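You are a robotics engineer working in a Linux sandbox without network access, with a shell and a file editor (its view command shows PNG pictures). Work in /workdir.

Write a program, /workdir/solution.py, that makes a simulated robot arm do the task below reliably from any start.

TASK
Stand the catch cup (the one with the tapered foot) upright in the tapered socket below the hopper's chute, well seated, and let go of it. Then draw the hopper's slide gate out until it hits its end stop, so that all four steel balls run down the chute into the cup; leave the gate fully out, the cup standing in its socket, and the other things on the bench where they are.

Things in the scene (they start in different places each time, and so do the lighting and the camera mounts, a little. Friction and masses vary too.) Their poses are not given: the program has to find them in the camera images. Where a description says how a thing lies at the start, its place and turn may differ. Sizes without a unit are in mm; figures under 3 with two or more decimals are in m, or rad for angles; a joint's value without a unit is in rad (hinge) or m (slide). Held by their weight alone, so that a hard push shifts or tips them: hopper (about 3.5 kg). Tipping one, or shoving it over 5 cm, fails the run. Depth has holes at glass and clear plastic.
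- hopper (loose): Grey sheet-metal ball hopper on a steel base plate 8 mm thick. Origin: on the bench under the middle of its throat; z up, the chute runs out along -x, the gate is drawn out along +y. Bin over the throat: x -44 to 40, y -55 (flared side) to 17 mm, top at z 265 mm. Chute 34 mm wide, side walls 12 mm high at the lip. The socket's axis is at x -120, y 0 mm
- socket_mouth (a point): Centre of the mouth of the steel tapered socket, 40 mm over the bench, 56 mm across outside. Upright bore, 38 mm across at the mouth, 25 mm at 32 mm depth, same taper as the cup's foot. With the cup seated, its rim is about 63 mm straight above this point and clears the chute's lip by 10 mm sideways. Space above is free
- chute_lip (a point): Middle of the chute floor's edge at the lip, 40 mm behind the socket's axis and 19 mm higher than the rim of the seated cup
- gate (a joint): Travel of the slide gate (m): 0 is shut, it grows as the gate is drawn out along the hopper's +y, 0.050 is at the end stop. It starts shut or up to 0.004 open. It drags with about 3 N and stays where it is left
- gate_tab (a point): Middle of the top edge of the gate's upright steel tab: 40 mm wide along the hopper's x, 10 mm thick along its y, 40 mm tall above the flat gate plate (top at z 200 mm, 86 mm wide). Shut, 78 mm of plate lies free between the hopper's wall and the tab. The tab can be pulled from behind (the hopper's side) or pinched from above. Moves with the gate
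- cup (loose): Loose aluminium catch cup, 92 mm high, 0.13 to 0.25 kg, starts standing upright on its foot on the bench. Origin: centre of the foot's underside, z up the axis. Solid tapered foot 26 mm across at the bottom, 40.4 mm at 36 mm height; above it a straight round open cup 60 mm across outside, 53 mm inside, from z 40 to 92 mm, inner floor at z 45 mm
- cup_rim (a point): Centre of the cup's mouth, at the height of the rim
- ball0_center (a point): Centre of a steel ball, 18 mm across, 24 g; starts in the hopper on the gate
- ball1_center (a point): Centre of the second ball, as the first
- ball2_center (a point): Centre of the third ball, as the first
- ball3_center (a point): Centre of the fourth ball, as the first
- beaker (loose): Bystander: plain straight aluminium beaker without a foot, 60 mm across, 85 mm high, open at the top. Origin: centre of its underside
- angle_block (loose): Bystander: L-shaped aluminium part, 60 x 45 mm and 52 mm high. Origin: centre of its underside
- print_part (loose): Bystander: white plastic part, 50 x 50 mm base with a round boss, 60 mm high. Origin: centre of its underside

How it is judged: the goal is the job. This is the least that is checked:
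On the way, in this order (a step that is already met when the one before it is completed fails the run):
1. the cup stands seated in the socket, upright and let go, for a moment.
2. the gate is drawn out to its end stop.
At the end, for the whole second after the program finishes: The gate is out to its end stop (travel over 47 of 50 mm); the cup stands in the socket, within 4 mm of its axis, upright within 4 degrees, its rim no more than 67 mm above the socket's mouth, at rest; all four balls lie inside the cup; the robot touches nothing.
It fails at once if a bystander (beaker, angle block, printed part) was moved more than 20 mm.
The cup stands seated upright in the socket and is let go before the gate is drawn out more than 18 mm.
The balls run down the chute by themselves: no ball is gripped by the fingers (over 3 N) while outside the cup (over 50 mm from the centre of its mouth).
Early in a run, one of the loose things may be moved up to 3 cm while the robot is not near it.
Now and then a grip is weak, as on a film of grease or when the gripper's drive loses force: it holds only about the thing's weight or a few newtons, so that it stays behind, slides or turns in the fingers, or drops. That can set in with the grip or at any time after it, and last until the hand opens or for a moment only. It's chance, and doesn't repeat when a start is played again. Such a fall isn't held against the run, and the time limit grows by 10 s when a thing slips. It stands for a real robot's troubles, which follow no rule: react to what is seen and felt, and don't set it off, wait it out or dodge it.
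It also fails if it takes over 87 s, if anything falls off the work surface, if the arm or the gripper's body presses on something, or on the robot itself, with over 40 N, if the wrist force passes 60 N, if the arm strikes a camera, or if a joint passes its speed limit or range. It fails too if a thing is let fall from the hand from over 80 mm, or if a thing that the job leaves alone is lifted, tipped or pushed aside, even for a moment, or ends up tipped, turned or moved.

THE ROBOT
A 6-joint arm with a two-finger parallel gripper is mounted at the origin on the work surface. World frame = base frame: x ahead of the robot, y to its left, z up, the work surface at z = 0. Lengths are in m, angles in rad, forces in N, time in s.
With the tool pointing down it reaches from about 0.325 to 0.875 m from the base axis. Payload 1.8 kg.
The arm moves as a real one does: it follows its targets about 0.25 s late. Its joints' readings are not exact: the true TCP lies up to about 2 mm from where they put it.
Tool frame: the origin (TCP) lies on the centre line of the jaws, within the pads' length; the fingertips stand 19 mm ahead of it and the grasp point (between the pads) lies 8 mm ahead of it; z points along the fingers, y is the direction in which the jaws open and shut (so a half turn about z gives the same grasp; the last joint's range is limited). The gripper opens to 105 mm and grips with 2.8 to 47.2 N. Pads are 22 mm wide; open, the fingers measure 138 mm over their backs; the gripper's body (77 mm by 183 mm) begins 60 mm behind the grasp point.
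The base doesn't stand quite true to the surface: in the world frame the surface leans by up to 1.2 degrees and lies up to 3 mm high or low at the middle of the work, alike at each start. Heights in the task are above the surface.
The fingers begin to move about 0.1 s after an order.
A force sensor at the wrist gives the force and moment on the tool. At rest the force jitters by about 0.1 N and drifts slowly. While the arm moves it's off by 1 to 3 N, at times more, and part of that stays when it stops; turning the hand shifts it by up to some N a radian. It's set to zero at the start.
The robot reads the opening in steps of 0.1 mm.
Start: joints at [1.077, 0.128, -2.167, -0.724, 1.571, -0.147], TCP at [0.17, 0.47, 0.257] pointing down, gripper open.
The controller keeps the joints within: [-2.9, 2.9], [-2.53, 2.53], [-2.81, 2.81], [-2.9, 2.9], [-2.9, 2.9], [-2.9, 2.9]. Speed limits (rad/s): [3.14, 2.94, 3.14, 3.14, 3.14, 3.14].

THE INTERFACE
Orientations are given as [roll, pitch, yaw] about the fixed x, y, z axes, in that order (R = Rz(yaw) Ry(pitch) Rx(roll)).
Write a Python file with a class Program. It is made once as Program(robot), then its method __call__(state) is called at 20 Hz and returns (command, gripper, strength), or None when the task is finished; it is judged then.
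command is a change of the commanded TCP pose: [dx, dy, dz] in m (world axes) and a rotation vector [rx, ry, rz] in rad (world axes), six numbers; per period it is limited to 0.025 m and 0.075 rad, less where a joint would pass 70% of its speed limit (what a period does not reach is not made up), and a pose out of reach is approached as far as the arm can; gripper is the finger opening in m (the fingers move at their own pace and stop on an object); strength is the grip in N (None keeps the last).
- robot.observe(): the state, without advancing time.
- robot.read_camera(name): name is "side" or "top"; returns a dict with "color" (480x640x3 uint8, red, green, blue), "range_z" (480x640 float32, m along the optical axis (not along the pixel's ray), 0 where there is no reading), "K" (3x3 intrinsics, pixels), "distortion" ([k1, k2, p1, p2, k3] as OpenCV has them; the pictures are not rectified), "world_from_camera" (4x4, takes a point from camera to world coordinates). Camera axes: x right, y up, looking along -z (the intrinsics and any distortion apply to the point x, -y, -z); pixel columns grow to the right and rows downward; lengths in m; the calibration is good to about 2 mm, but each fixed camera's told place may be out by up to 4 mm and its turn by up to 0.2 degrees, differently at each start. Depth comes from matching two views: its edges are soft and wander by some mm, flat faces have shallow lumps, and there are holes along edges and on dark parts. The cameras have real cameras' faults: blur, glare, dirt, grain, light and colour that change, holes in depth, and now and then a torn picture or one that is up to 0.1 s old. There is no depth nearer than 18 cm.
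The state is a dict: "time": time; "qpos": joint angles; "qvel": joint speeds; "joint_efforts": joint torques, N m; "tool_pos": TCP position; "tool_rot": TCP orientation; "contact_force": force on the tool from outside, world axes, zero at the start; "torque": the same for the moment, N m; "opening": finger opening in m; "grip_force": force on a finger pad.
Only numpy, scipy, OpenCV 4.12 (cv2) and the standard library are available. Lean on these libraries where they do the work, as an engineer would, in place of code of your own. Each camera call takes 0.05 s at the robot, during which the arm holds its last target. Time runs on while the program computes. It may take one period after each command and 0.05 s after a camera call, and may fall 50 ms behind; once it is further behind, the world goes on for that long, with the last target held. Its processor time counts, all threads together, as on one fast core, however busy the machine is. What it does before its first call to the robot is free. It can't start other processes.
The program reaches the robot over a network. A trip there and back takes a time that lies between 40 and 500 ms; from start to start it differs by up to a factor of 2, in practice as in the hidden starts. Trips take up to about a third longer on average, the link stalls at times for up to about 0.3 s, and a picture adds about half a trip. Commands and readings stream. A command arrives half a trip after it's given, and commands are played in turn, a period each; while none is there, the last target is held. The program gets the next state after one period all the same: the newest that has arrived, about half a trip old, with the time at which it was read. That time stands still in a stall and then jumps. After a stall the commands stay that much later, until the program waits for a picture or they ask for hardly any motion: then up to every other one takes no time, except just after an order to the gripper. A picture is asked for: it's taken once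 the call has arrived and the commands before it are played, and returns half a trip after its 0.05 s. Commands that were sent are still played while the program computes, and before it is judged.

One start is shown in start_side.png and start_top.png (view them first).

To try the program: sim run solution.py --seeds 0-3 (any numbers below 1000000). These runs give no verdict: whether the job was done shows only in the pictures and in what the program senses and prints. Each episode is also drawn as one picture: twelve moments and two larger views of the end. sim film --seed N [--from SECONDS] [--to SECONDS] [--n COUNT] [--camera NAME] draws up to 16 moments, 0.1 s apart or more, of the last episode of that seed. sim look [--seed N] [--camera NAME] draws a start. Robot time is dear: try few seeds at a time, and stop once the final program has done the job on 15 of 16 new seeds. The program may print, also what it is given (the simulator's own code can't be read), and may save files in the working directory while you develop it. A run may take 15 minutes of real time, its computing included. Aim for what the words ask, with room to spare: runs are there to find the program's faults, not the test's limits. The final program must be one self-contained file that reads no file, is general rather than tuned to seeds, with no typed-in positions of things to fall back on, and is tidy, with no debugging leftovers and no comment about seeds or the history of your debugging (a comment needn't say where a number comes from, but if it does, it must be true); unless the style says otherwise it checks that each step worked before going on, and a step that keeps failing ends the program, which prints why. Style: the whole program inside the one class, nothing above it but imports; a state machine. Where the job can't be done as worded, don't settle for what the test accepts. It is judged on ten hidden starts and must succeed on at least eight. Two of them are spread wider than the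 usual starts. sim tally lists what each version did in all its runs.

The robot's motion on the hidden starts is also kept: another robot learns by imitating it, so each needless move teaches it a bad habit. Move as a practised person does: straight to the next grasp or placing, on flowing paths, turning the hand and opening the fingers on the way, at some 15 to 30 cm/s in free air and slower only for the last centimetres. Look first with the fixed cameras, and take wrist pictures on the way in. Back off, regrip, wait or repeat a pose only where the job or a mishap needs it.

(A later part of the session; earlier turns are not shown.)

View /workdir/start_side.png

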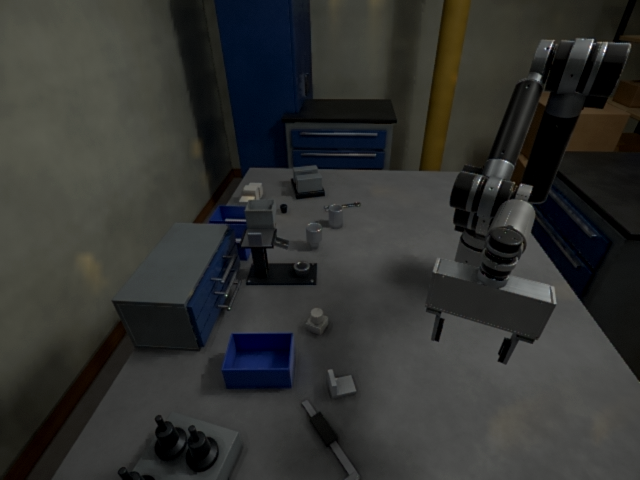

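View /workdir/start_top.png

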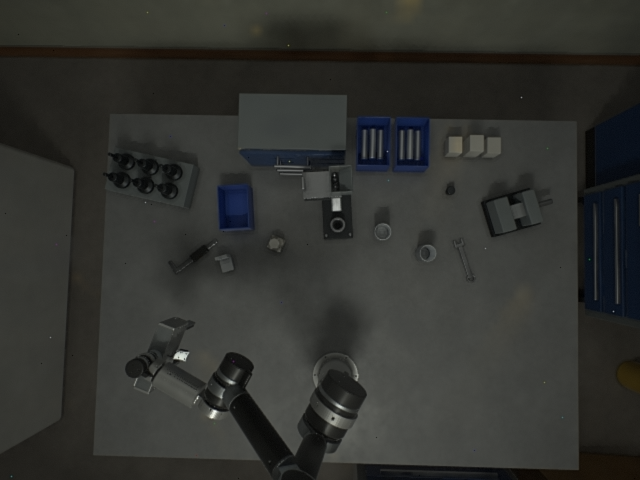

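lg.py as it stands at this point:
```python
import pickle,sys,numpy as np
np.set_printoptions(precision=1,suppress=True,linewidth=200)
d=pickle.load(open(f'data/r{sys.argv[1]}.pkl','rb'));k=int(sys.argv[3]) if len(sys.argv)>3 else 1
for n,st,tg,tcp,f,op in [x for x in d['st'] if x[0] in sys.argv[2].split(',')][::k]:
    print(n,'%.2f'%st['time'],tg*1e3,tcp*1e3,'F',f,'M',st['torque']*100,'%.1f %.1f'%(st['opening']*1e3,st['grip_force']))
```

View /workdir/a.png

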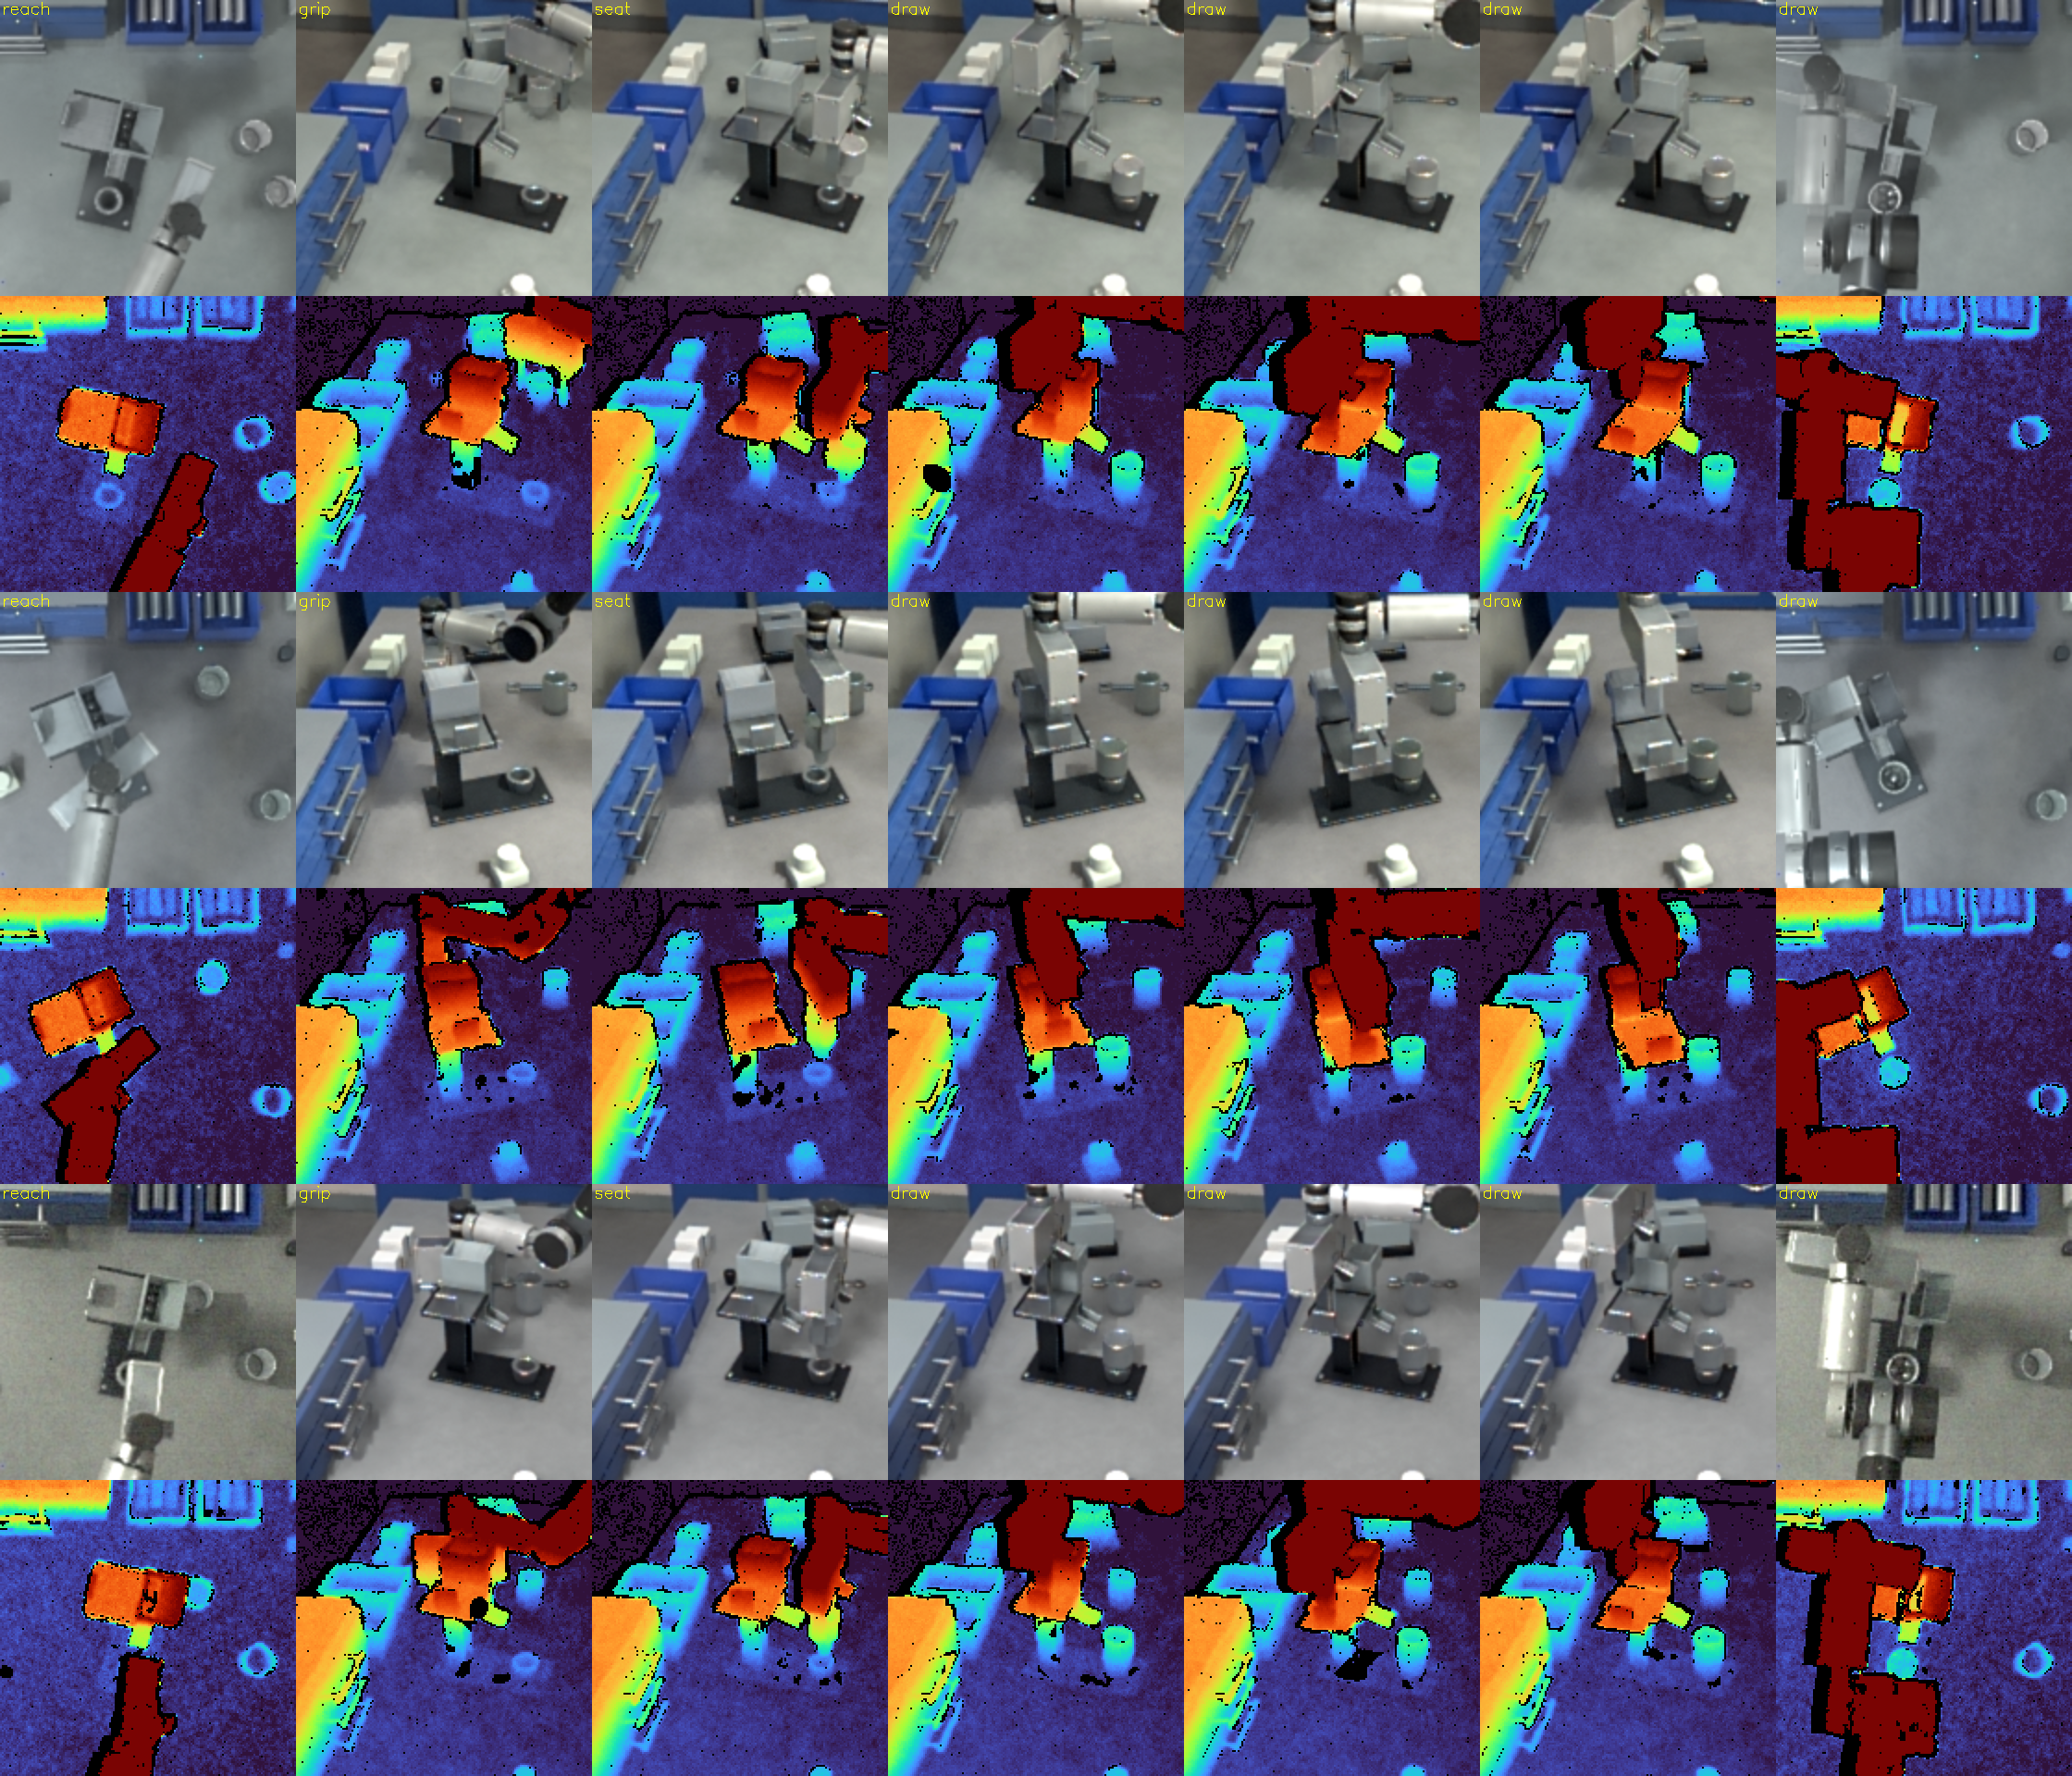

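```bash
cd /workdir; python3 lg.py 1 seat 4; python3 lg.py 2 reach 3 | tail -8;  python3 lg.py 2 grip,carry,seat,release 3; cat > g.py <<'E'
import pickle,sys,numpy as np
for s in sys.argv[1:]:
    d=pickle.load(open(f'data/r{s}.pkl','rb'));h=d['hopper'];o=np.array([-np.sin(h[2]),np.cos(h[2]),0])
    S=[x for x in d['st'] if x[0] in('draw','unhook')];f0=S[0][4]
    print(s,' '.join('%.0f:%.1f'%((x[3]-[*h[:2],0])@o*1e3,(f0-x[4])@o) for x in S[::2]))
E
python3 g.py 0 1 2
```

```text
seat 7.16 [475.2 -41.1 138. ] [506.4 -82.1 141.2] F [-3.6  1.5 -1.9] M [ 1.9  4.7 -0.5] 58.3 35.0
seat 7.36 [475.2 -41.1 138. ] [487.3 -53.5 140.7] F [-3.9 -0.2 -1.4] M [ 3.2  3.7 -0.7] 58.3 35.0
seat 7.56 [475.2 -41.1 138. ] [478.5 -43.  139.4] F [-2.9 -0.7 -2.1] M [ 0.3  2.3 -0.7] 58.3 35.0
seat 7.94 [478.8 -38.5 135.2] [475.7 -40.7 138.8] F [-2.3 -0.8 -1.8] M [-1.9  0.8 -1.2] 58.3 35.0
seat 8.14 [484.8 -34.2 119.7] [475.7 -40.5 138.9] F [-2.4 -0.8 -1.8] M [-4.3  1.4 -0.8] 58.3 35.0
seat 8.34 [484.8 -34.2 111.7] [479.  -36.  135.2] F [-2.7 -0.9 -1.6] M [-0.7  1.8 -1. ] 58.3 35.0
seat 8.54 [484.8 -34.2 103.7] [482.7 -33.7 119.5] F [-2.7 -0.  -2.7] M [ 0.5  0.6 -0.6] 58.3 35.0
seat 8.74 [484.8 -34.2  95.7] [484.6 -33.8 111.7] F [-2.5 -0.8 -2.1] M [-1.8  0.5 -0.7] 58.3 35.0
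seat 8.93 [484.8 -34.2  87.7] [485.7 -34.  104.7] F [-3.  -0.5 -2.3] M [-2.   0.6 -1. ] 58.3 35.0
seat 9.14 [484.8 -34.2  81. ] [486.3 -34.1  96.5] F [-2.6 -0.4 -1.6] M [-2.2  0.7 -0.3] 58.3 35.0
seat 9.34 [484.8 -34.2  81. ] [486.5 -33.6  88.4] F [-5.5  3.8  0.6] M [105.1  62.5   1.6] 58.3 35.0
seat 9.54 [484.8 -34.2  81. ] [486.2 -33.6  82.9] F [-5.6  4.   1.8] M [100.6  67.4   0.4] 58.3 35.0
seat 9.74 [484.8 -34.2  81. ] [486.5 -33.7  82.5] F [-8.   3.1  4.5] M [ 83.2 113.7   2.7] 58.3 35.0
seat 9.94 [484.8 -34.2  81. ] [486.6 -33.7  82.5] F [-8.3  3.1  4.5] M [ 81.7 115.9   2.4] 58.3 35.0
seat 10.14 [484.8 -34.2  81. ] [486.6 -33.7  82.5] F [-8.4  3.2  4.7] M [ 85.2 117.6   2.1] 58.3 35.0
reach 3.82 [ 557.7 -194.9  200.2] [ 475.5 -144.1  248.8] F [-0.2  1.   1. ] M [-0.1  3.   1.6] 100.0 0.0
reach 3.97 [ 595.5 -194.4  183. ] [ 505.6 -165.9  231.5] F [ 0.5  1.  -0.1] M [-2.1  2.4  1.1] 100.0 0.0
reach 4.11 [ 623.2 -189.8  155.2] [ 536.5 -183.6  214.9] F [-0.5 -0.   0.1] M [-2.1  1.2  1. ] 100.0 0.0
reach 4.27 [ 625.6 -189.4  126.5] [ 572.4 -197.7  196.2] F [1.  0.2 0.2] M [-6.3  1.   0.7] 100.0 0.0
reach 4.42 [ 625.6 -189.4  110.4] [ 603.7 -198.   173.4] F [-0.7 -0.3 -0. ] M [-2.3 -4.9  1.2] 100.0 0.0
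reach 4.57 [ 625.6 -189.4   98.4] [ 617.5 -195.9  144.4] F [ 1.3  1.1 -0.6] M [-0.4 -1.9  0.5] 100.0 0.0
reach 4.71 [ 625.6 -189.4   86.4] [ 621.3 -195.3  123.9] F [ 0.2 -0.5  0.6] M [-2.6  1.4  0.7] 100.0 0.0
reach 4.86 [ 625.6 -189.4   74.4] [ 624.1 -193.3  109.7] F [ 0.7  0.4 -0.5] M [-0.7  1.1  0.9] 100.0 0.0
grip 5.02 [ 625.6 -189.4   70. ] [ 625.8 -190.7   96.1] F [-0.3  0.4 -0.4] M [-1.3  0.9  0.9] 100.0 0.0
grip 5.16 [ 625.6 -189.4   70. ] [ 628.5 -191.    87.1] F [0.8 0.2 1.3] M [-1.4 -7.2  1. ] 100.0 0.0
grip 5.32 [ 625.6 -189.4   70. ] [ 626.8 -190.3   75.4] F [ 0.3  0.7 -1. ] M [-1.3  1.5  0.1] 100.0 0.0
grip 5.72 [ 625.6 -189.4   70. ] [ 627.2 -189.5   72.1] F [0.1 0.4 0.3] M [-1.7  1.5  1.3] 68.4 0.0
carry 5.88 [ 625.6 -189.4   80.5] [ 627.2 -189.5   72.2] F [0.6 0.2 0.9] M [ -0.7 -11.9   0.1] 59.4 35.0
carry 6.03 [ 625.6 -189.4  106.7] [ 627.  -189.4   72.2] F [0.7 0.4 3. ] M [ -6.2 -19.5   0.1] 59.4 35.0
carry 6.18 [ 607.1 -187.9  136. ] [ 625.7 -188.7   72.3] F [ 0.6  0.8 -1.4] M [-4.9 -8.6  0.5] 59.4 35.0
carry 6.33 [ 580.6 -185.7  139.9] [ 623.5 -186.8   85.6] F [ 0.1  1.1 -3.1] M [-0.2  0.1  1.1] 59.4 35.0
carry 6.48 [ 560.8 -184.1  140.7] [ 618.5 -183.9  117.3] F [ 1.6  1.2 -0.5] M [-4.1 -6.5  1.7] 59.4 35.0
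carry 6.63 [ 543.7 -182.7  140.7] [ 597.1 -178.5  132.9] F [-0.7 -0.7 -1.7] M [-0.3 -0.1  1. ] 59.4 35.0
carry 6.78 [ 528.  -180.   140.4] [ 575.9 -176.6  136.7] F [ 0.7  1.1 -2.3] M [-1.5  0.8  0.7] 59.4 35.0
carry 6.93 [ 513.7 -174.6  140.1] [ 555.7 -175.1  137.7] F [ 0.5  0.  -0.9] M [-1.2  0.6  0.2] 59.4 35.0
carry 7.08 [ 501.1 -166.   139.8] [ 538.7 -173.2  137.7] F [ 0.   0.  -1.5] M [-1.7  0.8 -0.2] 59.4 35.0
carry 7.22 [ 490.8 -154.2  139.5] [ 524.2 -169.6  137.5] F [ 0.  -0.4 -1.8] M [-2.8 -0.1 -1.2] 59.4 35.0
carry 7.38 [ 483.4 -139.5  139.2] [ 509.5 -163.   137.3] F [-1.1 -0.3 -2. ] M [-0.4 -0.8 -0.8] 59.4 35.0
carry 7.53 [ 478.4 -121.7  138.9] [ 497.5 -157.   137.2] F [ 0.3 -0.7 -1.3] M [-4.9  1.2 -1.1] 59.4 35.0
carry 7.68 [476.  -99.9 138.6] [ 487.2 -145.5  137.1] F [-0.4 -1.9 -1.5] M [-4.1 -0.6 -1.7] 59.4 35.0
carry 7.83 [476.4 -75.2 138.2] [ 480.9 -130.7  136.8] F [-2.  -2.1 -1.1] M [-3.6  0.1 -2. ] 59.4 35.0
carry 7.97 [478.  -57.9 138. ] [ 476.8 -111.5  136.6] F [-2.  -1.2 -1.4] M [-3.2 -0.9 -1.3] 59.4 35.0
seat 8.12 [478.3 -55.2 138. ] [475.4 -89.  136.4] F [-0.8 -0.4 -0.7] M [-1.7 -1.  -2.3] 59.4 35.0
seat 8.28 [478.3 -55.2 138. ] [476.  -67.3 136.1] F [-1.9 -0.3 -1.9] M [ 3.5 -2.3 -2.1] 59.4 35.0
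seat 8.43 [478.3 -55.2 138. ] [476.6 -57.  136.2] F [-1.  -0.9 -2.3] M [ 0.  -1.  -1.6] 59.4 35.0
seat 8.78 [479.8 -57.8 133.7] [478.3 -54.8 138.4] F [-1.4 -0.9 -2.1] M [-1.  -1.  -1.9] 59.4 35.0
seat 8.93 [481.  -59.9 120.5] [478.5 -54.8 138.7] F [-1.3 -0.7 -2.2] M [-1.1 -0.2 -1.7] 59.4 35.0
seat 9.08 [481.  -59.9 114.5] [480.3 -55.3 139.9] F [-1.4 -0.7 -1.4] M [-1.1  0.2 -1.7] 59.4 35.0
seat 9.22 [481.  -59.9 108.5] [481.5 -55.9 131.1] F [-0.6 -0.8 -3.1] M [-2.2 -0.6 -1.6] 59.4 35.0
seat 9.38 [481.  -59.9 102.5] [481.5 -56.1 118.9] F [-1.4 -0.3 -1.8] M [ 2.2 -1.7 -1.9] 59.4 35.0
seat 9.53 [481.  -59.9  96.5] [482.4 -58.  113.6] F [-1.2 -1.3 -2. ] M [-2.7 -3.8 -1.8] 59.4 35.0
seat 9.68 [481.  -59.9  90.5] [481.7 -58.9 107.4] F [-1.1 -0.6 -1.7] M [-2.3 -1.1 -1.8] 59.4 35.0
seat 9.82 [481.  -59.9  84.5] [481.5 -59.3 101.4] F [-1.1 -1.1 -2.2] M [-2.3 -0.7 -1.6] 59.4 35.0
seat 9.98 [481.  -59.9  81. ] [481.4 -59.5  95. ] F [-1.6 -0.7 -1.6] M [-1.7 -1.  -1.1] 59.4 35.0
seat 10.13 [481.  -59.9  81. ] [481.2 -59.4  88.9] F [-1.8  2.2 -0.5] M [78.4  9.5 -0.5] 59.4 35.0
seat 10.28 [481.  -59.9  81. ] [481.  -59.4  83.9] F [-1.1  2.9  0.3] M [89.2 -6.7 -0.5] 59.4 35.0
seat 10.43 [481.  -59.9  81. ] [481.8 -59.6  83.2] F [-4.8  6.  10.5] M [154.2  76.8   1.6] 59.4 35.1
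seat 10.58 [481.  -59.9  81. ] [482.  -59.7  83.2] F [-5.8  5.2 11.1] M [137.9  99.4   2.1] 59.4 35.1
seat 10.73 [481.  -59.9  81. ] [482.1 -59.7  83.2] F [-6.5  5.9 11.9] M [148.6 110.4   2.6] 59.4 35.1
seat 10.88 [481.  -59.9  81. ] [482.1 -59.7  83.2] F [-6.7  5.8 12.1] M [151.1 114.6   2.3] 59.4 35.1
release 11.03 [481.  -59.9  81. ] [482.1 -59.8  83.2] F [-6.1  4.6 11.5] M [121.5 104.4   4. ] 59.4 35.1
release 11.18 [481.  -59.9  81. ] [482.1 -59.8  83.2] F [-6.2  4.5 11.5] M [121.5 105.2   4. ] 59.4 35.1
0 57:0.0 59:1.7 61:2.5 63:2.0 64:2.1 65:2.1 65:1.9 65:1.9 66:1.9 66:1.8 66:2.1 68:2.2 70:2.0 72:1.9 74:1.9 76:1.8 78:2.2 80:1.9 81:2.0 83:5.5 85:5.2 87:5.6 89:5.3 91:5.0 93:5.0 95:5.0 97:5.6 100:5.4 102:5.5 103:5.2 105:5.0 107:4.9 109:5.0 111:5.3 113:5.2 115:5.5 117:5.6 119:5.2 121:5.3 123:5.0 125:5.2 127:5.3 129:5.5 130:9.2 132:9.1 134:8.7 135:5.9 135:5.6 135:4.9 133:1.5 132:1.9 132:1.9 130:2.1 126:1.6 120:1.9 115:2.2 112:1.7 111:2.3 110:1.4 110:1.7 111:2.1 111:1.9
1 59:0.0 62:2.4 64:1.0 65:0.7 65:1.3 65:1.5 65:1.0 65:1.1 65:1.1 66:1.3 67:1.0 69:1.0 70:1.1 72:1.0 74:1.5 77:1.4 79:1.5 81:1.5 82:4.6 84:4.5 86:4.5 88:4.5 90:4.5 92:4.4 95:4.0 97:4.0 98:4.6 101:4.7 103:4.7 105:4.6 107:4.6 109:4.7 111:4.1 113:5.1 115:4.5 117:4.5 119:4.3 121:4.4 123:4.6 125:4.7 127:4.8 129:4.1 131:8.9 132:9.0 134:8.3 134:8.8 134:8.9 134:9.2 134:9.1 134:9.1 134:9.1 134:9.3 132:0.7 127:0.8 122:1.1 119:1.2 118:1.4 116:1.0 114:1.0 113:1.3 111:1.2
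2 54:0.0 56:-1.5 58:-0.5 60:-0.4 62:-0.6 64:-0.5 65:-0.5 65:-0.2 66:-0.3 66:-0.1 67:-0.3 68:-0.1 70:-0.5 72:-0.4 74:-0.6 76:-0.1 78:-0.1 80:-0.5 82:3.0 83:2.9 85:2.9 87:3.2 89:2.8 91:2.8 93:2.6 95:2.7 98:3.1 100:3.0 102:2.8 104:2.7 106:2.4 108:3.2 110:2.9 112:3.1 114:2.8 116:2.8 118:3.1 120:2.7 122:3.2 123:3.2 123:3.2 128:2.9 129:2.8 130:6.4 131:6.6 133:6.5 134:4.8 134:5.4 134:5.5 134:5.5 134:5.4 134:5.3 134:-1.4 128:-1.4 121:-1.1 117:-0.8 114:-0.9 113:-0.9 112:-0.8 112:-0.8 110:-0.3
```

```bash
cd /workdir; cat > fk.py <<'E'
import pickle,numpy as np
from scipy.spatial.transform import Rotation as R
np.set_printoptions(precision=4,suppress=True)
S=[x[1] for s in range(3) for x in pickle.load(open(f'data/r{s}.pkl','rb'))['st']]
q=np.array([s['qpos'] for s in S]);p=np.array([s['tool_pos'] for s in S]);r=R.from_euler('xyz',[s['tool_rot'] for s in S])
print(q.min(0),q.max(0))
loc=R.from_euler('z',-q[:,0]);pl=loc.apply(p);e=(loc*r*R.from_euler('x',np.pi)).as_euler('YXZ')
A=np.c_[q[:,1:],np.ones(len(q))];c=np.linalg.lstsq(A,e,rcond=None)[0];print(c.T,(A@c-e).std(0))
z=(loc*r).apply([0,0,1])
for sg in(1,-1):
  a=q[:,1];b=a+sg*q[:,2];A=np.c_[np.sin(a),np.cos(a),np.sin(b),np.cos(b),np.sin(e[:,0]),np.ones(len(a))]
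  c=np.linalg.lstsq(A,pl[:,[0,2]],rcond=None)[0];print(sg,c.T,(A@c-pl[:,[0,2]]).std(0))
print(np.polyfit(z[:,1],pl[:,1],1))
E
python3 fk.py
```

```text
[-0.7721 -0.542  -2.6349 -1.5088  1.5708 -2.1443] [ 1.0773  0.8929 -1.6155 -0.4048  1.5945  0.2243]
[[ 1.     -1.      1.     -0.      0.     -1.5708]
 [-0.      0.     -0.      1.      0.     -1.5708]
 [ 0.     -0.      0.     -0.     -1.     -0.    ]] [0. 0. 0.]
1 [[-0.0244  0.3759  0.0165  0.2887  0.2739  0.2645]
 [-0.3873  0.3019 -0.1075  0.1592 -0.6247 -0.0219]] [0.0059 0.0068]
-1 [[ 0.3937 -0.      0.3212 -0.     -0.1959  0.2037]
 [ 0.      0.3937  0.      0.3211 -0.205   0.0798]] [0. 0.]
[0.1972 0.0731]
```

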